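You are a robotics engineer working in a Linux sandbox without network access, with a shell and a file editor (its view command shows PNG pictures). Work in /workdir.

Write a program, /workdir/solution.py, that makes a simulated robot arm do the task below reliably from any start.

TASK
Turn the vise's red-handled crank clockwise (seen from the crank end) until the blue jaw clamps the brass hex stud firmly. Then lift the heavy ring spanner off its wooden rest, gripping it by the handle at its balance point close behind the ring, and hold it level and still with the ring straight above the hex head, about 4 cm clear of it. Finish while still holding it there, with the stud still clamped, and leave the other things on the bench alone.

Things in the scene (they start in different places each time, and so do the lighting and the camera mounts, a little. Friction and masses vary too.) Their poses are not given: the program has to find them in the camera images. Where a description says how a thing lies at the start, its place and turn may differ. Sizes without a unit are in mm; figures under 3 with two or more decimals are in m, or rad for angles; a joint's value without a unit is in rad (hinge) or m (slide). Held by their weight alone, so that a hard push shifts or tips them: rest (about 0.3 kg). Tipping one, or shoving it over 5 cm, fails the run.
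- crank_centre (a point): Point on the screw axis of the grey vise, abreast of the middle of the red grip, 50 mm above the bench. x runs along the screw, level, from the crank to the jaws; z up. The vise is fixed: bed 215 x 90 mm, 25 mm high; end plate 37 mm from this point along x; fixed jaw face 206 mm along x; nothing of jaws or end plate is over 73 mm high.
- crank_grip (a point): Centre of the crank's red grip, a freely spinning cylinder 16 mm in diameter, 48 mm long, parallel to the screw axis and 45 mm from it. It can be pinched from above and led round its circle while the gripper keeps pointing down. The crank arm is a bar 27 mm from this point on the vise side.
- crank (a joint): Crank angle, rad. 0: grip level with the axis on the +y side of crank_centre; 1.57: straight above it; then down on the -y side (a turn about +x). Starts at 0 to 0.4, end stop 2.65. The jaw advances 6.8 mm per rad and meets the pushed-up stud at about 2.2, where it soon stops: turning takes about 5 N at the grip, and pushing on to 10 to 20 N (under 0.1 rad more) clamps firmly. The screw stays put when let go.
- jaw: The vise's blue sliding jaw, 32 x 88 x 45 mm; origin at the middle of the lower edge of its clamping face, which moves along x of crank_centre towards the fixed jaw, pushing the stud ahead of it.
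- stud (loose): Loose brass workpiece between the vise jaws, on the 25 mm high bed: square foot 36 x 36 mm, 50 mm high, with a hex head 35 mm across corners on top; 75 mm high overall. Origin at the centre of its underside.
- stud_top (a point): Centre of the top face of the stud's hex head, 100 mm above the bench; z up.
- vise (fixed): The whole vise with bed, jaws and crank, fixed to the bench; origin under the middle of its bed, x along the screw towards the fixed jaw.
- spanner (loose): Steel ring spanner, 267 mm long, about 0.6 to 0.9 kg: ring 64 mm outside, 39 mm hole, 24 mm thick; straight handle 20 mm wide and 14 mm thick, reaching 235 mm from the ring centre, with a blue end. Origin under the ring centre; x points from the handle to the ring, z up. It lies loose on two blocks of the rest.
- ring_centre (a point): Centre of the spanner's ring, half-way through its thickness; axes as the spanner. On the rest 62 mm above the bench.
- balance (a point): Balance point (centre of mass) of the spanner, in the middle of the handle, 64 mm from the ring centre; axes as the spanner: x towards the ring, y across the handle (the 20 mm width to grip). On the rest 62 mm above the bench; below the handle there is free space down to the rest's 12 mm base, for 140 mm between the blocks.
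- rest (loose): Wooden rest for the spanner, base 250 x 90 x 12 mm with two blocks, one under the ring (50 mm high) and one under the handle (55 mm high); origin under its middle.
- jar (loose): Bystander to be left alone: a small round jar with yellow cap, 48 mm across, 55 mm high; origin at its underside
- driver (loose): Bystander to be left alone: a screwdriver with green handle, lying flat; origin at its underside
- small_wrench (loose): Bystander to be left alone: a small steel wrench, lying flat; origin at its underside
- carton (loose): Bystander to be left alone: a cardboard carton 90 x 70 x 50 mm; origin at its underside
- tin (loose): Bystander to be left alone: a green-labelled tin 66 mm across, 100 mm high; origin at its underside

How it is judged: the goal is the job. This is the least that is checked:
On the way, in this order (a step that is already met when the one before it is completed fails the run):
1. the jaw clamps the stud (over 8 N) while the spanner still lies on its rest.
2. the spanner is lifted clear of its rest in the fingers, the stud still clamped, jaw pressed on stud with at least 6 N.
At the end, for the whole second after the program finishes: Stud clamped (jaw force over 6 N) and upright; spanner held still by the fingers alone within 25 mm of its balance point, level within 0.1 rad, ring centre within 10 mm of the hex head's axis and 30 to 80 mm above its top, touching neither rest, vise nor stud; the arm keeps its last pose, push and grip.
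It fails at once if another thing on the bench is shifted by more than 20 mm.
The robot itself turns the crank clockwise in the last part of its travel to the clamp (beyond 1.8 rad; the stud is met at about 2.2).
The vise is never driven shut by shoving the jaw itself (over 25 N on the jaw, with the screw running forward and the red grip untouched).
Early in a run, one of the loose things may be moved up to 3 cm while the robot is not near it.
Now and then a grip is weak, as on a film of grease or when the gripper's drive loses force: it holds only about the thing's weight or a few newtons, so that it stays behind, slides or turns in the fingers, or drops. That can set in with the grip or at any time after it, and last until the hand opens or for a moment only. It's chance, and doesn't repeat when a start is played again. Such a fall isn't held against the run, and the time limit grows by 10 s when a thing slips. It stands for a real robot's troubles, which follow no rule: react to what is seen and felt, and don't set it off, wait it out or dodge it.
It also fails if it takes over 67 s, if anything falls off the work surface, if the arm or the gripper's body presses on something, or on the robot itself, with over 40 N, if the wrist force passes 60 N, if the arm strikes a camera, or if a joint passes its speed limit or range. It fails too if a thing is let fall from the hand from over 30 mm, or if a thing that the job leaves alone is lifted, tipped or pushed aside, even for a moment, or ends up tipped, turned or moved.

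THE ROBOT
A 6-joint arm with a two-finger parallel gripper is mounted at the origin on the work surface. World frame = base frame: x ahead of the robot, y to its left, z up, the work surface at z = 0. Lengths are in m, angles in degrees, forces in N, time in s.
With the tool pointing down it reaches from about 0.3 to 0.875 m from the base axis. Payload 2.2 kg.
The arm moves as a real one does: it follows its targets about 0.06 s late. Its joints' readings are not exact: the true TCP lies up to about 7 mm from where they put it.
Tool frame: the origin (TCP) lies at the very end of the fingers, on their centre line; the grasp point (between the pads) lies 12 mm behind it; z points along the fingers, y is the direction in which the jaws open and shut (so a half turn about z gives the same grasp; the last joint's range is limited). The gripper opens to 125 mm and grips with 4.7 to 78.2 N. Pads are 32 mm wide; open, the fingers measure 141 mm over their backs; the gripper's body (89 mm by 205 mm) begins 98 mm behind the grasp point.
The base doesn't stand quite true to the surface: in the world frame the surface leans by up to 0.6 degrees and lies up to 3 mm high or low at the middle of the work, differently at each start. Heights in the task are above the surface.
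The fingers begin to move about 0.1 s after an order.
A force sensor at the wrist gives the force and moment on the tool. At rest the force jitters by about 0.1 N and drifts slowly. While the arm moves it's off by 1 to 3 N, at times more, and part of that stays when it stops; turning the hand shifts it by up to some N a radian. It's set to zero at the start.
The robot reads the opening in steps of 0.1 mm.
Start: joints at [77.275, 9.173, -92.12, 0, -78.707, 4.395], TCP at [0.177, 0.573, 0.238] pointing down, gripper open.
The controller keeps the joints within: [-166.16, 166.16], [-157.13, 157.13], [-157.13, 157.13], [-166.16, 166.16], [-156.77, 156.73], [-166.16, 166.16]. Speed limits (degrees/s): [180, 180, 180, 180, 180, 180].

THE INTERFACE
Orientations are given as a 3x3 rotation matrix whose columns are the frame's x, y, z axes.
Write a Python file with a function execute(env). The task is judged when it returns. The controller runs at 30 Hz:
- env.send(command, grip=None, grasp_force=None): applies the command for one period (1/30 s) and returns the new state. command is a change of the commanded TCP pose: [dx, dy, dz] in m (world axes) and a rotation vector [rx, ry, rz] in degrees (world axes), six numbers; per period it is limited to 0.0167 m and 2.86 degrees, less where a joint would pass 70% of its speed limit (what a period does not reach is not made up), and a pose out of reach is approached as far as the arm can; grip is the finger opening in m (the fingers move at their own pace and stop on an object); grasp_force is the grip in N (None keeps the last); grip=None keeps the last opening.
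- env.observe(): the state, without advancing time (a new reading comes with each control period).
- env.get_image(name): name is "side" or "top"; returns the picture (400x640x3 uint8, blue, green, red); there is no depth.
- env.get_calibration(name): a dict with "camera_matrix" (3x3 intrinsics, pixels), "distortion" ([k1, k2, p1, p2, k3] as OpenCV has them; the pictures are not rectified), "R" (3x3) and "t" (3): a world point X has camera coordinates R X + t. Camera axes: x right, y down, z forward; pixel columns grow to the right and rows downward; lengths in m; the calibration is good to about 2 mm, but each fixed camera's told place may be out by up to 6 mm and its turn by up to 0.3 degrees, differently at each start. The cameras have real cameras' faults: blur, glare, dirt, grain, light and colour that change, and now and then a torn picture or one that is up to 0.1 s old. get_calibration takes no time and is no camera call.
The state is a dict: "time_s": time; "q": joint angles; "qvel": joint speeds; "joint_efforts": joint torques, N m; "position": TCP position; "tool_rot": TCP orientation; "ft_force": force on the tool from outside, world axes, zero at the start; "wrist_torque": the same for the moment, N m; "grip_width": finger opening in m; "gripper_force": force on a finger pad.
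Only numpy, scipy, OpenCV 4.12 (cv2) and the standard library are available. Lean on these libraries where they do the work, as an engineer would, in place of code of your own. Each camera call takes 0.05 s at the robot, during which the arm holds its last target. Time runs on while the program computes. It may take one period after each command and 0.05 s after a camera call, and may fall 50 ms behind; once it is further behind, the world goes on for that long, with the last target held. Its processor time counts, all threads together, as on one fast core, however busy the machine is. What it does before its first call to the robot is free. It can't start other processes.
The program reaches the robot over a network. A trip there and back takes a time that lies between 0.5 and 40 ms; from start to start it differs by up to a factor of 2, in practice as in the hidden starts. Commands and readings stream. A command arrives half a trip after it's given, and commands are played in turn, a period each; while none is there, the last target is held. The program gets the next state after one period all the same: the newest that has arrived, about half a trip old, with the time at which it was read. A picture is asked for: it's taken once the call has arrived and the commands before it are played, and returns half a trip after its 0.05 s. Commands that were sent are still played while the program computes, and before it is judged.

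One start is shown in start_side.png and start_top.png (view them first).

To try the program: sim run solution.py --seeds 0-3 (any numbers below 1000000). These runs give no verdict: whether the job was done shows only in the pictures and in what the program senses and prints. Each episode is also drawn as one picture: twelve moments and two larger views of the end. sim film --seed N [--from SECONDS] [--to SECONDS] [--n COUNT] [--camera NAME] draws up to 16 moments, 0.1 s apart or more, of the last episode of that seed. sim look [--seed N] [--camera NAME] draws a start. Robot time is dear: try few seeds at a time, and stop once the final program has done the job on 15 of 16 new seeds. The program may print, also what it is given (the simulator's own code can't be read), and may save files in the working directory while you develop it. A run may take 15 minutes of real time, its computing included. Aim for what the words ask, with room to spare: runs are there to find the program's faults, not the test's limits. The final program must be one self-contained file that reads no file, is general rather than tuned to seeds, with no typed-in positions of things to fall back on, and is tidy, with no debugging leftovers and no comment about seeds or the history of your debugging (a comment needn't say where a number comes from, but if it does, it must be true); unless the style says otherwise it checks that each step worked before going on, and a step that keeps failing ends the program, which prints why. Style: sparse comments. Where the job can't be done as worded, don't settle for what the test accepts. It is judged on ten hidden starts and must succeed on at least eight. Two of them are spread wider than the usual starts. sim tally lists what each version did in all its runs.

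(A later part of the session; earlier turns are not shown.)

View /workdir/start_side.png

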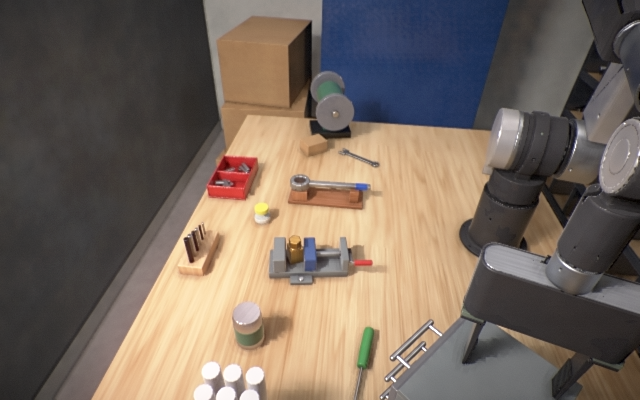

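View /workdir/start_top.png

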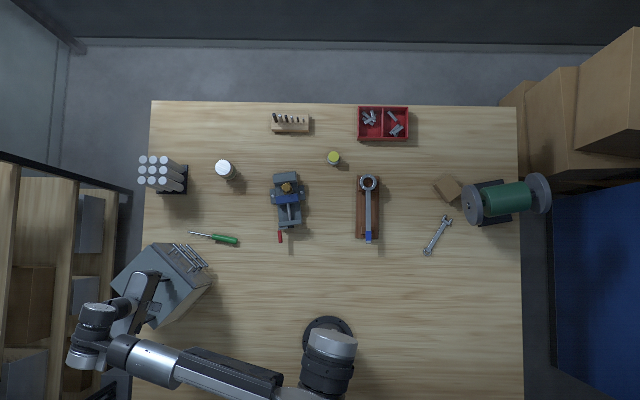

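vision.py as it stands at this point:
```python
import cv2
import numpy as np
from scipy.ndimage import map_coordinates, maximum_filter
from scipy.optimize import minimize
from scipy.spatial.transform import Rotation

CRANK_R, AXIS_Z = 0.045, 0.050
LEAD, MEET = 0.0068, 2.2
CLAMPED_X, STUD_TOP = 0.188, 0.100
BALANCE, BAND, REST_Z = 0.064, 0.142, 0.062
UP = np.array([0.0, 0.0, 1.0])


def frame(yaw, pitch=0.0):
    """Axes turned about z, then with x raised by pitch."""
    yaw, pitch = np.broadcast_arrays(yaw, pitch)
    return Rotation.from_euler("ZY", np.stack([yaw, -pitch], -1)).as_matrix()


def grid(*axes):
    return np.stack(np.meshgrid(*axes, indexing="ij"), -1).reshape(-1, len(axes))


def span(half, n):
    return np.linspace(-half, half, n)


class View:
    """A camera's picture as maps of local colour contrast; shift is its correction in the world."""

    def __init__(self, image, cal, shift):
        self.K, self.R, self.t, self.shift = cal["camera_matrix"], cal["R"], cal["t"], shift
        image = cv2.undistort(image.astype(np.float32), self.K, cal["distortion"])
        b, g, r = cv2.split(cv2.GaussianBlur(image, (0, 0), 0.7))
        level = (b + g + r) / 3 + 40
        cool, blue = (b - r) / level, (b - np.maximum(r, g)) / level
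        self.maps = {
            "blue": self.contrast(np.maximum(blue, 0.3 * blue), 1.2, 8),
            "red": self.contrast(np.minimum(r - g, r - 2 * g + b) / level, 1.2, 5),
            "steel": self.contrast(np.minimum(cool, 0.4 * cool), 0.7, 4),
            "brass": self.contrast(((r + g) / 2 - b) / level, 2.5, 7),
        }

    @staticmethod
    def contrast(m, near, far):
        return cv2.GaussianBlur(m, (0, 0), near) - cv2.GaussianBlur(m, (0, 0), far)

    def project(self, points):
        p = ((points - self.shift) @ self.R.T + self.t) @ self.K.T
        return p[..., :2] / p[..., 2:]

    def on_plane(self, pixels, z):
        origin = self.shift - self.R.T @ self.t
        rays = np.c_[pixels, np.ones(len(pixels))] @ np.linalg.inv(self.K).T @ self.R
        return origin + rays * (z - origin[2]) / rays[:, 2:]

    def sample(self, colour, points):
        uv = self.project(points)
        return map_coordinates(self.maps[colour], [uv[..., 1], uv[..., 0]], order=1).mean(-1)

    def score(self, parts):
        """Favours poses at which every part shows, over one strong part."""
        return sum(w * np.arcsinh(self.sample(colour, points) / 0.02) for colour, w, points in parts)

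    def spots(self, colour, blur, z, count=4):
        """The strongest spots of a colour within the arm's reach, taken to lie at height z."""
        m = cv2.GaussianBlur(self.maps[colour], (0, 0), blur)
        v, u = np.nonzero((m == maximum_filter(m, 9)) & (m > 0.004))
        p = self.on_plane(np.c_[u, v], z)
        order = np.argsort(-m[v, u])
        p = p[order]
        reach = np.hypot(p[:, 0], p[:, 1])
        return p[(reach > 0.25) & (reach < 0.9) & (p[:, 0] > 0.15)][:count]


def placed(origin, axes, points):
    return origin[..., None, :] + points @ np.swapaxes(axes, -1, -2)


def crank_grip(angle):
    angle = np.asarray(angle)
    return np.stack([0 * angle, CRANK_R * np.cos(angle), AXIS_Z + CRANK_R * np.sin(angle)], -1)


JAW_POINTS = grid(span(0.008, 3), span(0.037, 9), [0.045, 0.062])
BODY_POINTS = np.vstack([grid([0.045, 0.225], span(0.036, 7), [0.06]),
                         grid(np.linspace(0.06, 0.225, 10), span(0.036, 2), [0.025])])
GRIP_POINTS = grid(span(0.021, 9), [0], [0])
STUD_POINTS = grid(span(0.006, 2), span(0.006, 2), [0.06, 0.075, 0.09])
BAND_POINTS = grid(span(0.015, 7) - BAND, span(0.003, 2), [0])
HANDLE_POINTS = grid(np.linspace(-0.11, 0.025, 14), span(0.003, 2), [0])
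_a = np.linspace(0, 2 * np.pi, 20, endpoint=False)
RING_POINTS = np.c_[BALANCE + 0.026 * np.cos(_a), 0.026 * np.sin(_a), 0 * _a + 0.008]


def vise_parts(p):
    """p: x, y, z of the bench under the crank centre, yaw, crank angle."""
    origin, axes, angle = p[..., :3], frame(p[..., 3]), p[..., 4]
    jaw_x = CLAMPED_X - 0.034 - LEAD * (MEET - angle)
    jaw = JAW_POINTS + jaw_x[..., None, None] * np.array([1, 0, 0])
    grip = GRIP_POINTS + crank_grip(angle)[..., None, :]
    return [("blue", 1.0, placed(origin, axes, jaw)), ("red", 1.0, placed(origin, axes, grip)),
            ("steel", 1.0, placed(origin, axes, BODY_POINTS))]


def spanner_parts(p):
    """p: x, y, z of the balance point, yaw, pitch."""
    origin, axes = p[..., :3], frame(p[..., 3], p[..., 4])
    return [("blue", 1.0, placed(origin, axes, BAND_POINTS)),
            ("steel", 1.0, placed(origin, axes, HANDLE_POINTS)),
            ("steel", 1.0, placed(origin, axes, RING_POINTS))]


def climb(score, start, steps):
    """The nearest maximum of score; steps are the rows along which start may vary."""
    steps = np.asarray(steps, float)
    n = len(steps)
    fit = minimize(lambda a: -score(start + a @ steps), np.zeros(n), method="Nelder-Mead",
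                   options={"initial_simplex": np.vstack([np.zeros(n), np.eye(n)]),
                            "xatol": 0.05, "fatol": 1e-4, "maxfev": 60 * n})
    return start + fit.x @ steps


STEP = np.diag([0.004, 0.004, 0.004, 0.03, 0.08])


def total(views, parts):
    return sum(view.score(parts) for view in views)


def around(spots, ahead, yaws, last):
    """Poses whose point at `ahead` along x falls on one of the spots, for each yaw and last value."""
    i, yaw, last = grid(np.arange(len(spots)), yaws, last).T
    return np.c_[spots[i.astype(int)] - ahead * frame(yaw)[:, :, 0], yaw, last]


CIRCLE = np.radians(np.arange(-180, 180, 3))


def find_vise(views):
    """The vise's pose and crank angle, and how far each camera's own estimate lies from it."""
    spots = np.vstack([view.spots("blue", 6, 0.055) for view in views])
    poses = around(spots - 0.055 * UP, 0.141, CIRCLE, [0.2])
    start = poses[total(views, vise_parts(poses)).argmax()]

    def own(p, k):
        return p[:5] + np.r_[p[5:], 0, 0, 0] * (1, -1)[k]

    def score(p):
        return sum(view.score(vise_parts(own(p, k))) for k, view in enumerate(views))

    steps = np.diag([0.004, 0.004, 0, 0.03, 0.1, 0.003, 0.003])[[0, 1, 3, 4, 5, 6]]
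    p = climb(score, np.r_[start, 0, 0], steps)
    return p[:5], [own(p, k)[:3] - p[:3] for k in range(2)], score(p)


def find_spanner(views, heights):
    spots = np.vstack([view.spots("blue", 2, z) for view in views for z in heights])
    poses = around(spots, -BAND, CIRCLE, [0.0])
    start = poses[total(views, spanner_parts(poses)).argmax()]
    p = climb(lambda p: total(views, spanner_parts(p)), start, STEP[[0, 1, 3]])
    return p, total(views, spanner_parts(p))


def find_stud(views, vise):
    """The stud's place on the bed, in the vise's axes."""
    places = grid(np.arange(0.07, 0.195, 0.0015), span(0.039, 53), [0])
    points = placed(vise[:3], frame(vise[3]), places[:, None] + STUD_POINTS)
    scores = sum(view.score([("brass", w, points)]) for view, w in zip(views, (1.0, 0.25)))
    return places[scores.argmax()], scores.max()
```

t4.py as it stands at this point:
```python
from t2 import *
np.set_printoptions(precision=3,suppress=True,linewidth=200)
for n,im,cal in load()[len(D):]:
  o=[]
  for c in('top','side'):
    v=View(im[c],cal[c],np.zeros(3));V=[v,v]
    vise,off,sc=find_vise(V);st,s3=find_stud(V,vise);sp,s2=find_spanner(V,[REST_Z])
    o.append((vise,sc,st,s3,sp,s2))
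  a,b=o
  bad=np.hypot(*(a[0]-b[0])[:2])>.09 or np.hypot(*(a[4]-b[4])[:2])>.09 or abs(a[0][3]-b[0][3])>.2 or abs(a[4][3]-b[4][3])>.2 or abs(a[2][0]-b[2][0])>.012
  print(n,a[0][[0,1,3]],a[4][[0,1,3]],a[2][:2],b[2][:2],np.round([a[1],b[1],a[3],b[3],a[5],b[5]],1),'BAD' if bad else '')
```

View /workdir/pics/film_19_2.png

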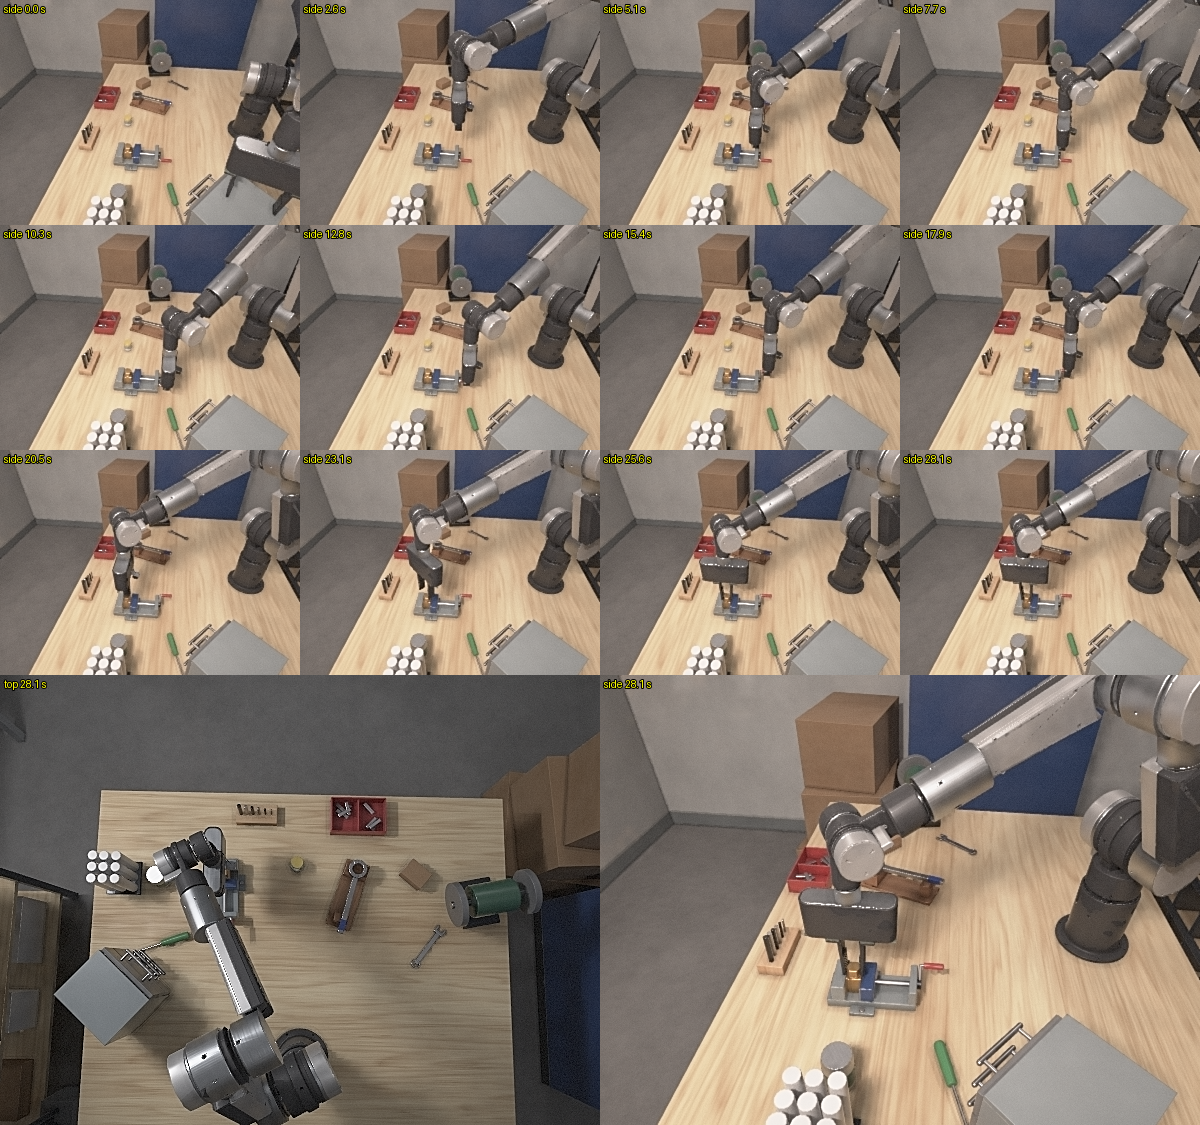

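```bash
cd /workdir; cat > solution.py <<'E'
"""Clamp the stud in the vise, then hold the ring spanner above it.

Both cameras find the things; touches on the vise then tie the cameras to the arm's own readings.
Lengths are in m and angles in rad. Vise coordinates start on the bench under the crank centre.
"""
from collections import deque

import cv2
import numpy as np
from scipy.ndimage import map_coordinates, maximum_filter
from scipy.optimize import minimize
from scipy.spatial.transform import Rotation

DT = 1 / 30
UP = np.array([0.0, 0.0, 1.0])
POINT_DOWN = np.diag([1.0, -1.0, -1.0])
PAD_HALF = 0.016
DEPTH = 0.014  # how far the fingertips reach past the middle of what they grip

CRANK_R, AXIS_Z, GRIP_WIDTH = 0.045, 0.050, 0.016
LEAD, MEET = 0.0068, 2.2
PLATE_X, PLATE_TOP, FIXED_JAW_X = 0.037, 0.070, 0.206
FOOT, STUD_TOP = 0.036, 0.100
CLAMPED_X = FIXED_JAW_X - FOOT / 2
CLAMP_PUSH = 15.0

BALANCE, BAND = 0.064, 0.142  # from the balance point to the ring and to the blue band
HANDLE_WIDTH, ON_REST, ON_BENCH = 0.020, 0.062, 0.011
HOLD_Z = STUD_TOP + 0.040 + 0.012
HOLD_FORCE = 70.0


class Setback(Exception):
    """A step failed and may be tried again."""


class Failure(Exception):
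    """The job cannot go on."""


# ---------------------------------------------------------------- geometry

def frame(yaw, pitch=0.0):
    """Axes turned about z, then with x raised by pitch."""
    yaw, pitch = np.broadcast_arrays(yaw, pitch)
    return Rotation.from_euler("ZY", np.stack([yaw, -pitch], -1)).as_matrix()


def placed(origin, axes, points):
    return origin[..., None, :] + points @ np.swapaxes(axes, -1, -2)


def grid(*axes):
    return np.stack(np.meshgrid(*axes, indexing="ij"), -1).reshape(-1, len(axes))


def span(half, count):
    return np.linspace(-half, half, count)


def bearing(point):
    return np.arctan2(point[1], point[0])


def radial(angle):
    return np.stack([np.zeros_like(angle), np.cos(angle), np.sin(angle)], -1)


def crank_grip(angle):
    return AXIS_Z * UP + CRANK_R * radial(angle)


def jaw_face(angle):
    return FIXED_JAW_X - FOOT - LEAD * (MEET - angle)


# ---------------------------------------------------------------- vision

class View:
    """A picture as maps of local colour contrast; shift corrects the camera's told place."""

    def __init__(self, image, cal, shift):
        self.K, self.R, self.t, self.shift = cal["camera_matrix"], cal["R"], cal["t"], shift
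        image = cv2.undistort(image.astype(np.float32), self.K, cal["distortion"])
        b, g, r = cv2.split(cv2.GaussianBlur(image, (0, 0), 0.7))
        level = (b + g + r) / 3 + 40
        cool, blue = (b - r) / level, (b - np.maximum(r, g)) / level
        self.maps = {
            "blue": self.contrast(np.maximum(blue, 0.3 * blue), 1.2, 8),
            "red": self.contrast(np.minimum(r - g, r - 2 * g + b) / level, 1.2, 5),
            "steel": self.contrast(np.minimum(cool, 0.4 * cool), 0.7, 4),
            "brass": self.contrast(((r + g) / 2 - b) / level, 2.5, 7),
        }

    @staticmethod
    def contrast(m, near, far):
        return cv2.GaussianBlur(m, (0, 0), near) - cv2.GaussianBlur(m, (0, 0), far)

    def project(self, points):
        p = ((points - self.shift) @ self.R.T + self.t) @ self.K.T
        return p[..., :2] / p[..., 2:]

    def score(self, parts):
        """How well (colour, points) pairs match; saturating, so that every part has to show."""
        result = 0.0
        for colour, points in parts:
            uv = self.project(points)
            seen = map_coordinates(self.maps[colour], [uv[..., 1], uv[..., 0]], order=1)
            result = result + np.arcsinh(seen.mean(-1) / 0.02)
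        return result

    def blue_spots(self, blur, heights):
        """The strongest blue spots within reach, placed at each of the heights."""
        m = cv2.GaussianBlur(self.maps["blue"], (0, 0), blur)
        v, u = np.nonzero((m == maximum_filter(m, 9)) & (m > 0.004))
        pixels = np.c_[u, v, np.ones(len(u))][np.argsort(-m[v, u])]
        rays = pixels @ np.linalg.inv(self.K).T @ self.R
        eye = self.shift - self.R.T @ self.t
        spots = []
        for z in heights:
            p = eye + rays * (z - eye[2]) / rays[:, 2:]
            reach = np.hypot(p[:, 0], p[:, 1])
            spots.append(p[(reach > 0.25) & (reach < 0.9) & (p[:, 0] > 0.15)][:4])
        return np.vstack(spots)


JAW_POINTS = grid(span(0.008, 3) - 0.016, span(0.037, 9), [0.045, 0.062])
BODY_POINTS = np.vstack([grid([0.045, 0.225], span(0.036, 7), [0.06]),
                         grid(np.linspace(0.06, 0.225, 10), span(0.036, 2), [0.025])])
GRIP_POINTS = grid(span(0.021, 9), [0], [0])
STUD_POINTS = grid(span(0.006, 2), span(0.006, 2), [0.06, 0.075, 0.09])
BAND_POINTS = grid(span(0.015, 7) - BAND, span(0.003, 2), [0])
HANDLE_POINTS = grid(np.linspace(-0.11, 0.025, 14), span(0.003, 2), [0])
YAWS = np.radians(np.arange(-180, 180, 3))
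RING_POINTS = 0.026 * frame(YAWS[::6])[:, :, 0] + [BALANCE, 0, 0.008]
STEPS = np.diag([0.004, 0.004, 0.004, 0.03, 0.08])


def vise_parts(p):
    """p: x, y, z, yaw, crank angle."""
    origin, axes, angle = p[..., :3], frame(p[..., 3]), p[..., 4]
    jaw = JAW_POINTS + jaw_face(angle)[..., None, None] * np.array([1, 0, 0])
    grip = GRIP_POINTS + crank_grip(angle)[..., None, :]
    return [(colour, placed(origin, axes, points))
            for colour, points in (("blue", jaw), ("red", grip), ("steel", BODY_POINTS))]


def spanner_parts(p):
    """p: x, y, z of the balance point, yaw, pitch."""
    origin, axes = p[..., :3], frame(p[..., 3], p[..., 4])
    return [(colour, placed(origin, axes, points)) for colour, points in
            (("blue", BAND_POINTS), ("steel", HANDLE_POINTS), ("steel", RING_POINTS))]


def total(views, parts):
    return sum(view.score(parts) for view in views)


def climb(score, start, steps):
    """The nearest maximum of score, varying start along the rows of steps."""
    n = len(steps)
    fit = minimize(lambda a: -score(start + a @ steps), np.zeros(n), method="Nelder-Mead",
                   options={"initial_simplex": np.vstack([np.zeros(n), np.eye(n)]),
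                            "xatol": 0.05, "fatol": 1e-4, "maxfev": 60 * n})
    return start + fit.x @ steps


def poses_through(spots, point, pitches):
    """Poses of every yaw that put the model's point on one of the spots."""
    if not len(spots):
        raise Setback("nothing blue is in sight")
    index, yaw, pitch = grid(np.arange(len(spots)), YAWS, pitches).T
    return np.c_[spots[index.astype(int)] - frame(yaw, pitch) @ point, yaw, pitch]


def find_vise(views):
    """The vise's pose, and how far to either side of it the two cameras put it."""
    spots = np.vstack([view.blue_spots(6, [0.055]) for view in views])
    poses = poses_through(spots, [jaw_face(0.2) - 0.016, 0, 0.055], [0.0]) + [0, 0, 0, 0, 0.2]
    start = poses[total(views, vise_parts(poses)).argmax()]

    def score(p):
        apart = np.r_[p[5:], 0, 0, 0]
        return views[0].score(vise_parts(p[:5] + apart)) + views[1].score(vise_parts(p[:5] - apart))

    steps = np.diag([0.004, 0.004, 0, 0.03, 0.1, 0.003, 0.003])[[0, 1, 3, 4, 5, 6]]
    p = climb(score, np.r_[start, 0, 0], steps)
    if score(p) < 9:
        raise Setback("the vise is not in sight")
    return p[:5], np.r_[p[5:], 0]


def find_crank(views, origin, axes):
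    angles = np.arange(0, 2.66, 0.02)
    points = placed(origin, axes, GRIP_POINTS + crank_grip(angles)[:, None])
    return angles[total(views, [("red", points)]).argmax()]


def find_stud(views, origin, axes):
    """The stud's place on the bed; the side camera judges y poorly and counts for less."""
    places = grid(np.arange(0.07, 0.195, 0.0015), span(0.039, 53), [0])
    parts = [("brass", placed(origin, axes, places[:, None] + STUD_POINTS))]
    scores = views[0].score(parts) + 0.25 * views[1].score(parts)
    if scores.max() < 1.5:
        raise Setback("the stud is not in sight on the vise")
    return places[scores.argmax(), :2]


def find_spanner(views, bench, anywhere):
    """The spanner's pose: level on its rest, unless it may lie anywhere after a fall."""
    def score(p):
        return total(views, spanner_parts(p))

    def best(heights, pitches, free):
        spots = np.vstack([view.blue_spots(2, bench + np.array(heights)) for view in views])
        poses = poses_through(spots, [-BAND, 0, 0], pitches)
        return climb(score, poses[score(poses).argmax()], STEPS[free])

    pose = best([ON_REST], [0.0], [0, 1, 3])
    if anywhere:
        pose = max(pose, best([ON_BENCH], [0.02], [0, 1, 3]), key=score)
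        askew = best([0.01, 0.035, 0.06, 0.085], span(0.4, 5), [0, 1, 2, 3, 4])
        if score(askew) > score(pose) + 0.5:
            pose = askew
    if score(pose) < 8:
        raise Setback("the spanner is not in sight")
    return pose


def in_hand(tool, hold):
    """The spanner's pose, from the tool's and the hold: balance ahead, balance above, tilt."""
    ahead, above, tilt = np.moveaxis(hold, -1, 0)
    offset = np.stack([ahead, 0 * ahead, above], -1) @ frame(*tool[3:]).T
    return tool + np.concatenate([offset, np.stack([0 * tilt, tilt], -1)], -1)


def tool_for(spanner, hold):
    pitch = spanner[4] - hold[2]
    return np.r_[spanner[:3] - frame(spanner[3], pitch) @ [hold[0], 0, hold[1]], spanner[3], pitch]


def find_hold(view, tool, expected):
    """How the spanner sits in the fingers, or None if it does not show there."""
    def score(hold):
        return view.score(spanner_parts(in_hand(tool, hold)))

    holds = expected + grid(span(0.036, 13), span(0.015, 7), span(0.9, 37))
    near = climb(score, expected, STEPS[:3, [0, 1, 4]] + np.diag([0, 0, 0.03]))
    far = climb(score, holds[score(holds).argmax()], STEPS[:3, [0, 1, 4]] + np.diag([0, 0, 0.03]))
    hold = far if score(far) > score(near) + 0.5 else near
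    return hold if score(hold) > 3.5 else None


# ---------------------------------------------------------------- arm

class Arm:
    """Cartesian motion of the tool. A pose is x, y, z, yaw, pitch, fingers down at zero pitch."""

    def __init__(self, env):
        self.env, self.state = env, env.observe()
        self.sent = self.position, np.array(self.state["tool_rot"])
        self.target = np.r_[self.position, bearing(self.sent[1][:, 0]), 0.0]
        self.trim = np.zeros(3)  # makes up for sag and joint friction
        self.trail = deque([self.position] * 4, maxlen=4)
        self.zero = np.zeros(3)
        self.watch = None

    @property
    def position(self):
        return np.array(self.state["position"])

    @property
    def pose(self):
        x = np.array(self.state["tool_rot"])[:, 0]
        return np.r_[self.position, bearing(x), np.arcsin(x[2])]

    @property
    def force(self):
        return self.state["ft_force"] - self.zero

    @property
    def width(self):
        return self.state["grip_width"]

    def step(self, position=None, free=False, grip=None, force=None):
        if position is not None:
            self.target[:3] = position
        self.trail.append(self.target[:3].copy())
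        if free and np.linalg.norm(self.trail[-1] - self.trail[0]) < 0.007:
            self.trim = np.clip(self.trim + 0.13 * (self.trail[0] - self.position), -0.012, 0.012)
        goal = self.target[:3] + self.trim, frame(*self.target[3:]) @ POINT_DOWN
        turn = Rotation.from_matrix(goal[1] @ self.sent[1].T).as_rotvec(degrees=True)
        self.state = self.env.send(np.r_[goal[0] - self.sent[0], turn], grip, force)
        self.sent = goal
        if self.watch:
            self.watch()

    def wait(self, seconds, free=False):
        """Stays put and returns the mean force."""
        forces = []
        for _ in range(round(seconds / DT)):
            self.step(free=free)
            forces.append(self.force)
        return np.mean(forces, 0)

    def tare(self):
        self.zero = self.zero + self.wait(0.2, free=True)

    def settle(self):
        self.wait(0.2, free=True)
        for _ in range(20):
            if np.linalg.norm(self.target[:3] - self.position) < 0.001:
                break
            self.step(free=True)

    def move(self, position, yaw=None, pitch=0.0, speed=0.42, accel=1.6, bow=0.0):
        """Moves through free space, swinging round the base; bow draws the path in towards it."""
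        def polar(p):
            return np.r_[np.hypot(p[0], p[1]), bearing(p), p[2:]]

        start = polar(self.target)
        change = polar(np.r_[position, self.target[3] if yaw is None else yaw, pitch]) - start
        length = np.linalg.norm(change[:3] * [1, start[0] + change[0] / 2, 1])
        turn = max(np.linalg.norm(change[3:]), abs(change[3] - change[1]), abs(change[1]))
        seconds = max(1.57 * length / speed, np.sqrt(5 * length / accel), 1.25 * turn,
                      0.8 * np.sqrt(turn), DT)
        count = int(np.ceil(seconds / DT))
        before = self.force
        for u in (1 - np.cos(np.pi * np.arange(1, count + 1) / count)) / 2:
            r, phi, *rest = start + u * change
            r -= bow * np.sin(np.pi * u)
            self.target = np.r_[r * np.cos(phi), r * np.sin(phi), rest]
            self.step(free=True)
            if np.linalg.norm(self.force - before) > 25 and self.force @ self.force > 25 ** 2 \
                    and u > 0.05 and position[2] < start[2] + 0.5 * length:
                self.step(self.trail[0])
                raise Setback("the hand ran into something")

    def rise(self, z, **how):
        self.move(np.r_[self.target[:2], max(z, self.target[2])], pitch=self.target[4], **how)

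    def creep(self, goal, speed, limit=5.0):
        """Goes straight to goal; returns where it met resistance on the way, or None."""
        start, before = self.target[:3].copy(), self.wait(0.1, free=True)
        length = np.linalg.norm(goal - start)
        along = (goal - start) / length
        done, pace = 0.0, 0.0
        for _ in range(int(length / speed / DT) + 7):
            pace = min(speed, pace + speed / 4)
            done = min(length, done + pace * DT)
            self.step(start + done * along, free=True)
            if (before - self.force) @ along > limit:
                self.step(self.trail[-2])
                self.wait(0.1)
                self.accept()
                return self.position
        return None

    def accept(self):
        """Takes the place where contact holds the tool as its target, keeping the push."""
        self.trim = self.trim + self.target[:3] - self.position
        self.target[:3] = self.position
        self.trail.extend([self.position] * 4)

    def fingers(self, opening, force=None):
        """Moves the fingers and waits until they have stopped."""
        self.step(grip=opening, force=force)
        widths = deque(maxlen=4)
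        self.wait(0.17)
        for _ in range(40):
            self.step()
            widths.append(self.width)
            if abs(self.width - opening) < 0.002 or (len(widths) == 4 and np.ptp(widths) < 0.0003):
                break
        return self.width

    def pinch(self, force):
        """Closes on a fixed thing and gives way until the fingers are centred on it."""
        self.tare()
        self.fingers(0.0, force)
        across = frame(self.target[3])[:, 1]
        calm = 0
        for _ in range(60):
            push = self.force @ across
            calm = calm + 1 if abs(push) < 1.5 else 0
            if calm == 4:
                break
            self.step(self.target[:3] + across * push * 0.0015 * DT)
        self.accept()
        return self.width


# ---------------------------------------------------------------- the job

def retry(what, action, tries):
    for _ in range(tries):
        try:
            return action()
        except Setback as setback:
            reason = setback
            print(f"{what}: {setback}")
    raise Failure(f"{what} failed {tries} times, last because {reason}")


class Job:
    def __init__(self, env):
        self.env, self.arm = env, Arm(env)
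        self.shifts = {"top": np.zeros(3), "side": np.zeros(3)}
        self.origin = self.yaw = self.axes = self.angle = self.stud = None
        self.views = None
        self.firm = self.disturbed = False

    def run(self):
        arm = self.arm
        arm.rise(arm.position[2] + 0.06)
        arm.tare()
        retry("finding the vise", self.locate_vise, 3)
        retry("clamping", self.clamp, 5)
        head = retry("feeling for the hex head", self.feel_stud, 3)
        retry("holding the spanner", lambda: self.present_spanner(head), 5)

    def at(self, *point):
        return self.origin + self.axes @ point

    def local(self, point):
        return (point - self.origin) @ self.axes

    def correct(self, *change):
        """Moves the vise, and the cameras with it, to where a touch has found it."""
        change = self.axes @ change
        self.origin = self.origin + change
        for shift in self.shifts.values():
            shift += change

    def look(self, name):
        image = np.median([self.env.get_image(name) for _ in range(3)], 0)
        return View(image, self.env.get_calibration(name), self.shifts[name])

    def survey(self):
        """Draws the arm back out of both cameras' way and looks at the bench."""
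        arm = self.arm
        arm.rise(self.origin[2] + 0.125)
        phi = bearing(self.origin)
        arm.move([0.33 * np.cos(phi), 0.33 * np.sin(phi), 0.2], self.yaw)
        self.views = [self.look(name) for name in self.shifts]

    def locate_vise(self):
        arm = self.arm
        if self.origin is not None:
            self.survey()
        for shift in self.shifts.values():
            shift[:] = 0
        views = [self.look(name) for name in self.shifts]
        pose, apart = find_vise(views)
        self.origin, self.yaw, self.axes = pose[:3], pose[3], frame(pose[3])
        self.angle = np.clip(pose[4], 0, None)
        self.shifts["top"] -= apart
        self.shifts["side"] += apart
        self.stud = find_stud(views, self.origin, self.axes)

        x, y = PLATE_X + 0.006, -0.027
        arm.step(grip=0.0, force=20)
        arm.move(self.at(x, y, max(arm.target[2] - 0.03, 0.2)), self.yaw)
        arm.move(self.at(x, y, PLATE_TOP + 0.018))
        arm.settle()
        touch = arm.creep(self.at(x, y, PLATE_TOP - 0.016), 0.02)
        if touch is None:
            raise Setback("the end plate is not where it was seen")
        self.correct(0, 0, self.local(touch)[2] - PLATE_TOP)

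        arm.rise(self.origin[2] + PLATE_TOP + 0.01)
        arm.move(self.at(-0.003, y, PLATE_TOP + 0.008))
        arm.move(self.at(-0.003, y, PLATE_TOP - 0.007))
        arm.wait(0.15, free=True)
        touch = arm.creep(self.at(PLATE_X + 0.008, y, PLATE_TOP - 0.007), 0.025)
        if touch is None:
            raise Setback("the end plate's face is not where it was seen")
        self.correct(self.local(touch)[0] + PAD_HALF - PLATE_X, 0, 0)
        arm.move(self.at(0.005, y, PLATE_TOP))

    def clamp(self):
        if self.views is not None:
            self.stud = find_stud(self.views, self.origin, self.axes)
        askew = self.firm and self.angle < MEET - 0.3
        astray = self.stud[0] < jaw_face(0.0) or abs(self.stud[1]) > 0.032
        self.firm = False
        try:
            if askew or astray:
                if self.angle > 0.5:
                    self.turn_crank(0.15)
                self.reseat_stud()
                self.survey()
                self.stud = find_stud(self.views, self.origin, self.axes)
                if self.stud[0] < jaw_face(0.0):
                    raise Setback("the stud is still not between the jaws")
            self.firm = self.turn_crank(MEET + 0.35)
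        finally:
            self.arm.fingers(max(self.arm.width, 0.05))
            self.survey()
            self.angle = find_crank(self.views, self.origin, self.axes)
        self.stud = find_stud(self.views, self.origin, self.axes)
        if not self.firm:
            raise Setback("the crank met no resistance")
        if abs(self.angle - MEET) > 0.3 or abs(self.stud[0] - CLAMPED_X) > 0.012:
            raise Setback(f"the crank went stiff at {self.angle:.2f} rad without clamping the stud")

    def turn_crank(self, end):
        """Leads the grip round towards the angle end; True if it went stiff before that."""
        arm = self.arm
        grip = crank_grip(self.angle)
        tips = self.at(*grip) - DEPTH * UP
        clear = self.origin[2] + max(grip[2] + 0.022, PLATE_TOP + 0.015)
        arm.rise(clear)
        arm.step(grip=0.054)
        arm.move(np.r_[tips[:2], max(clear, arm.target[2] - 0.08)], self.yaw)
        arm.move(np.r_[tips[:2], self.origin[2] + grip[2] + 0.014])
        arm.settle()
        if arm.creep(tips, 0.045, limit=7) is not None:
            raise Setback("a finger landed on the crank")
        if abs(arm.pinch(12) - GRIP_WIDTH) > 0.003:
            raise Setback("the fingers missed the red grip")
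        self.correct(0, self.local(arm.position)[1] - grip[1], 0)
        arm.step(force=50)
        arm.wait(0.15)

        sense, lead = np.sign(end - self.angle), self.angle
        centre = arm.position - CRANK_R * self.axes @ radial(lead)
        give, pace, stiff = np.zeros(3), 0.0, False
        for _ in range(round(9 / DT)):
            _, y, z = (arm.position - centre) @ self.axes
            self.angle = np.arctan2(-y, z) + np.pi / 2
            tangent = sense * self.axes @ radial(self.angle + np.pi / 2)
            push = -arm.force @ tangent
            stiff = push > CLAMP_PUSH
            if stiff or sense * (self.angle - end) > 0:
                break
            if abs(arm.width - GRIP_WIDTH) > 0.005 or np.linalg.norm(give) > 0.02:
                raise Setback("the red grip slipped from the fingers")
            fastest = 0.3 if sense > 0 and self.angle > MEET - 0.25 else 0.75
            pace = min(pace + 0.1, fastest, 0.06 * (CLAMP_PUSH + 3 - push))
            lead += sense * pace * DT
            give += (arm.force + push * tangent) * 0.0007 * DT
            arm.step(centre + give + CRANK_R * self.axes @ radial(lead))
        if stiff:
            stiff = -arm.wait(0.25) @ tangent > CLAMP_PUSH - 3
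        arm.step(arm.target[:3] - tangent * 0.003)
        arm.wait(0.1)
        arm.fingers(0.05)
        return stiff

    def reseat_stud(self):
        """Stands the stud square in the middle of the open jaws."""
        arm = self.arm
        gap = (jaw_face(self.angle) + FIXED_JAW_X) / 2
        x, y = self.stud
        x = gap if x > jaw_face(0.0) else np.clip(x, 0.078, 0.098)
        head, above = STUD_TOP - 0.017, STUD_TOP + 0.012

        # The foot's width at two slightly different turns of the hand tells how it is turned.
        turns, widths = np.array([-0.08, 0.08]), []
        arm.rise(self.origin[2] + above)
        arm.step(grip=0.072)
        arm.move(self.at(x, y, above), self.yaw + turns[0])
        arm.settle()
        if arm.creep(self.at(x, y, 0.06), 0.055, limit=7) is not None:
            raise Setback("the fingers do not fit beside the stud")
        for turn in turns:
            arm.move(self.at(x, y, 0.06), self.yaw + turn)
            widths.append(arm.fingers(0.0, 6))
            arm.fingers(arm.width + 0.012)
        if min(widths) < FOOT - 0.003:
            raise Setback("the fingers missed the stud's foot")
        skews = span(np.pi / 4, 91)
        relative = skews[:, None] - turns
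        expected = FOOT * (abs(np.cos(relative)) + abs(np.sin(relative)))
        skew = skews[((expected - widths) ** 2).sum(1).argmin()]

        square = self.yaw + np.copysign(np.pi / 2, bearing(self.origin) - self.yaw - skew)
        arm.step(grip=0.06)
        arm.rise(self.origin[2] + head)
        arm.move(self.at(self.stud[0], y, head), square + skew)
        if not 0.028 < arm.fingers(0.0, 10) < 0.037:
            raise Setback("the fingers missed the hex head")
        arm.step(force=50)
        arm.wait(0.15)
        arm.rise(self.origin[2] + head + 0.056, accel=0.8)
        arm.move(self.at(gap, 0, head + 0.056), square, accel=0.8)
        arm.settle()
        if arm.width < 0.025:
            raise Setback("the stud slipped from the fingers")
        touch = arm.creep(self.at(gap, 0, head + 0.006), 0.04, limit=8)
        if touch is None:
            arm.creep(self.at(gap, 0, head - 0.004), 0.015)
        arm.fingers(0.06)

    def feel_stud(self):
        """The top of the clamped stud in the arm's own readings."""
        arm = self.arm
        y = self.stud[1]
        arm.rise(self.origin[2] + STUD_TOP + 0.012)
        arm.step(grip=0.07)
        arm.move(self.at(CLAMPED_X, y, STUD_TOP + 0.015), self.yaw)
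        arm.settle()
        landed = arm.creep(self.at(CLAMPED_X, y, STUD_TOP - 0.015), 0.045, limit=7) is not None
        width = 0.0 if landed else arm.pinch(8)
        y = self.local(arm.position)[1]
        arm.fingers(0.055)
        if not 0.028 < width < 0.037:
            self.survey()
            self.stud = find_stud(self.views, self.origin, self.axes)
            raise Setback("the fingers missed the hex head")
        return self.at(CLAMPED_X, y, STUD_TOP)

    def check_grip(self):
        if self.arm.width < HANDLE_WIDTH - 0.006:
            self.arm.watch = None
            raise Setback("the spanner slipped from the fingers")

    def pick_spanner(self):
        """Grips the spanner at its balance point; returns its pose and the hold."""
        arm = self.arm
        spanner = find_spanner(self.views, self.origin[2], self.disturbed)
        spanner[3] = (spanner[3] + np.pi) % (2 * np.pi) - np.pi
        if abs(spanner[3] - bearing(spanner)) > 2.7 or not 0.32 < np.hypot(*spanner[:2]) < 0.86:
            raise Failure("the spanner lies where the hand cannot grip it")
        self.disturbed = True
        normal = frame(*spanner[3:])[:, 2]
        arm.rise(self.origin[2] + 0.125)
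        arm.step(grip=0.05)
        arm.move(spanner[:3] + normal * max(self.origin[2] + 0.125 - spanner[2], 0.05), *spanner[3:])
        arm.move(spanner[:3] + normal * 0.022, *spanner[3:])
        arm.settle()
        touch = arm.creep(spanner[:3] - normal * DEPTH, 0.04 if spanner[2] > 0.04 else 0.025)
        if touch is not None:
            if (touch - spanner[:3]) @ normal > 0.002:
                raise Setback("a finger landed on something beside the handle")
            arm.move(touch + normal * 0.002, *spanner[3:])
        arm.tare()
        hold = np.array([0.0, (spanner[:3] - arm.position) @ normal, 0.0])
        arm.fingers(0.0, 15)
        arm.step(force=HOLD_FORCE)
        arm.wait(0.25)
        if abs(arm.width - HANDLE_WIDTH) > 0.003:
            raise Setback("the fingers missed the handle")
        return spanner, hold

    def carry(self, spanner, hold, **how):
        tool = tool_for(spanner, hold)
        self.arm.move(tool[:3], *tool[3:], speed=0.3, accel=0.7, **how)

    def inspect(self, hold):
        """How the spanner sits in the fingers now, and whether that means it has slipped."""
        arm = self.arm
        arm.settle()
        view = self.look("side")
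        weight = -arm.wait(0.1)[2]
        seen = find_hold(view, arm.pose, hold)
        if weight < 2.5 or seen is None and weight < 4:
            raise Setback("the spanner's weight is not in the hand")
        seen = hold if seen is None else seen
        weak = arm.state["gripper_force"] < HOLD_FORCE / 2
        return seen, weak or np.any(abs(seen - hold) > [0.010, 0.010, 0.07])

    def put_back(self, spanner, hold):
        arm = self.arm
        hold = np.r_[hold[:2], np.clip(hold[2], -0.6, 0.6)]
        self.carry(np.r_[spanner[:2], self.origin[2] + HOLD_Z, spanner[3:]], hold)
        self.carry(spanner + [0, 0, 0.02, 0, 0], hold)
        arm.settle()
        arm.creep(arm.target[:3] - 0.04 * UP, 0.025)

    def present_spanner(self, head):
        arm = self.arm
        if self.disturbed or self.views is None:
            self.survey()
        try:
            spanner, hold = self.pick_spanner()
            arm.watch = self.check_grip
            self.carry(np.r_[spanner[:2], max(self.origin[2] + HOLD_Z, spanner[2] + 0.05), spanner[3], 0], hold)
            seen, slipped = self.inspect(hold)
            goal = np.r_[self.origin[2] * UP + HOLD_Z * UP + head * [1, 1, 0]
                         - BALANCE * self.axes[:, 0], self.yaw, 0]
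            if not slipped:
                self.carry(goal, hold, bow=0.2 * np.linalg.norm(goal[:2] - spanner[:2]))
                seen, slipped = self.inspect(hold)
            if not slipped:
                self.carry(goal, hold + [0.5 * (seen[0] - hold[0]), 0, 0])
                seen, slipped = self.inspect(seen)
            if slipped:
                self.put_back(spanner, seen)
                raise Setback("the spanner shifted in the fingers")
        except Setback:
            arm.watch, self.views = None, None
            arm.fingers(0.05)
            raise


def execute(env):
    try:
        Job(env).run()
        print("Done: the stud is clamped and the ring is held above it.")
    except Failure as failure:
        print(f"Stopped: {failure}.")
E
cat > dev_tail.py <<'E'

# ======== development instrumentation
import pickle as _pk, time as _tm
np.set_printoptions(precision=4,suppress=True,linewidth=200)
_LOG=[];_IM=[];_J=[];_TAG=['']
def _now(): return _J[0].arm.state['time_s']
def _wrapf(name):
    f=globals()[name]
    def g(*a,**k):
        r=f(*a,**k);x=''
        if name=='find_hold':
            _IM.append((name,_now(),_last[-1:],a[1],a[2],r))
            if r is not None:x='score %.1f'%a[0].score(spanner_parts(in_hand(a[1],r)))
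            s=_J[0].arm.state;x+=' F%s gf %.0f w %.1f'%(_J[0].arm.force.round(1),s['gripper_force'],s['grip_width']*1e3)
        if name=='find_spanner':
            _IM.append((name,_now(),_last[-2:],r));x='score %.1f'%total(a[0],spanner_parts(r))
        print('%.1f'%_now(),name,r,x);return r
    globals()[name]=g
for _n in('find_vise','find_stud','find_crank','find_spanner','find_hold'):_wrapf(_n)
_last=[]
_vi=View.__init__
def _v(s,im,cal,sh):_last.append((im.astype('uint8'),cal,sh.copy()));_vi(s,im,cal,sh)
View.__init__=_v
def _wrapm(name,show):
    f=getattr(Job,name)
    def g(s,*a,**k):
        _TAG.append(name)
        try:r=f(s,*a,**k)
        finally:_TAG.pop()
        if show:print('%.1f'%_now(),name,show(s,a,r))
        return r
    setattr(Job,name,g)
_wrapm('correct',lambda s,a,r:(np.array(a)*1e3).round(1))
_wrapm('turn_crank',lambda s,a,r:(bool(r),round(float(s.angle),3)))
_wrapm('feel_stud',lambda s,a,r:s.local(r))
_wrapm('reseat_stud',lambda s,a,r:'')
for _n in('survey','pick_spanner','carry','inspect','put_back','locate_vise'):_wrapm(_n,None)
_st=Arm.step
def _s(s,*a,**k):
    try:_st(s,*a,**k)
    finally:_LOG.append((_TAG[-1],s.target.copy(),s.trim.copy(),s.zero.copy(),s.state))
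Arm.step=_s
TRUTH=True
def execute(env):
    j=Job(env);_J.append(j);fn='/workdir/logs/%d.pkl'%(_tm.time_ns()%10**10)
    try:
        _fs=Job.feel_stud
        H=[]
        def fs(s):H.append(_fs(s));return H[-1]
        Job.feel_stud=fs
        j.run();a=j.arm
        end=a.pose;print('DONE %.1f'%_now(),'zero',a.zero.round(1),'tcp',j.local(end[:3]))
        if TRUTH and _now()<52:
            _TAG.append('truth');a.watch=None
            a.move(j.at(-.075,.036,.14));a.move(j.at(-.075,.036,.063));a.settle()
            t=a.creep(j.at(-.04,.036,.063),.015,3)
            if t is not None:
                ring=PLATE_X-.032-j.local(t)[0]
                print('TRUTH ring ahead of tcp %.1f, final x err %.1f'%(ring*1e3,1e3*(j.local(end[:3])[0]+ring-CLAMPED_X)))
            a.move(j.at(-.075,.036,.063));a.move(j.at(-.075,.036,.14));a.move(end[:3]);a.settle()
    except Failure as e:print('STOPPED',e)
    finally:
        print(fn);_pk.dump((_LOG,_IM,j.origin,j.axes),open(fn,'wb'))
E
mkdir -p logs; cat solution.py dev_tail.py > dev.py; sim run dev.py --seeds 2-3
```

```text
seed 2: ran (37.88 s, 0.09 s of it while the program computed)
  peaks (forces smoothed over 0.04 s; joint_speed as a share of its limit): {'wrist_N': 40.65, 'joint_speed': 0.36}
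  printed:
    0.6 find_vise (array([ 0.4506,  0.2721, -0.    ,  0.0301,  0.2749]), array([ 0.0006, -0.0017,  0.    ])) 
    0.6 find_stud [0.181 0.003] 
    5.4 correct [ 0.   0.  -3.1]
    7.3 correct [-12.9   0.    0. ]
    10.9 correct [ 0.  -3.7  0. ]
    15.5 turn_crank (True, 2.217)
    17.0 find_crank 2.2600000000000002 
    17.0 find_stud [0.1885 0.0015] 
    21.6 feel_stud [0.188  0.0036 0.1   ]
    21.6 find_spanner [ 0.5905 -0.176   0.0589 -0.2679  0.    ] score 17.7
    28.0 find_hold [-0.0008  0.0126  0.0109] score 8.0 F[-0.2  0.2 -7.9] gf 70 w 19.7
    31.0 find_hold [0.0002 0.0139 0.0141] score 8.2 F[-0.2 -0.  -8. ] gf 70 w 19.7
    31.5 find_hold [0.0003 0.0137 0.0138] score 8.2 F[ 0.  -0.1 -8. ] gf 70 w 19.7
    DONE 31.5 zero [ -1.8   2.  -29. ] tcp [0.1238 0.0034 0.1375]
    TRUTH ring ahead of tcp 65.9, final x err 1.7
    /workdir/logs/9168251009.pkl
seed 3: ran (39.84 s, 0.09 s of it while the program computed)
  peaks (forces smoothed over 0.04 s; joint_speed as a share of its limit): {'wrist_N': 20.17, 'joint_speed': 0.4}
  printed:
    0.6 find_vise (array([ 0.4778, -0.1387, -0.    ,  0.1183,  0.2264]), array([ 0.001 , -0.0008,  0.    ])) 
    0.6 find_stud [0.178 0.   ] 
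    7.3 correct [ 0.   0.  -6.8]
    9.6 correct [-2.2  0.   0. ]
    13.5 correct [0. 7. 0.]
    17.9 turn_crank (True, 2.246)
    19.4 find_crank 2.2 
    19.4 find_stud [0.1885 0.0015] 
    24.4 feel_stud [0.188  0.0012 0.1   ]
    24.4 find_spanner [ 0.6247  0.1272  0.0552 -0.2636  0.    ] score 17.8
    30.0 find_hold [0.0016 0.0128 0.012 ] score 7.7 F[-0.1  0.1 -6.2] gf 70 w 19.7
    32.2 find_hold [-0.0022  0.0149  0.0032] score 8.0 F[-0.1  0.1 -6.4] gf 70 w 19.7
    32.8 find_hold [-0.003   0.0162 -0.0102] score 8.0 F[-0.2  0.2 -6.5] gf 70 w 19.7
    DONE 32.8 zero [ 1.3 -1.4 -4.6] tcp [0.1255 0.0002 0.1377]
    TRUTH ring ahead of tcp 61.3, final x err -1.2
    /workdir/logs/9042211831.pkl
seed 2 drawn, picture: /workdir/pics/film_21_2.png
seed 3 drawn, picture: /workdir/pics/film_21_3.png
2 run
```

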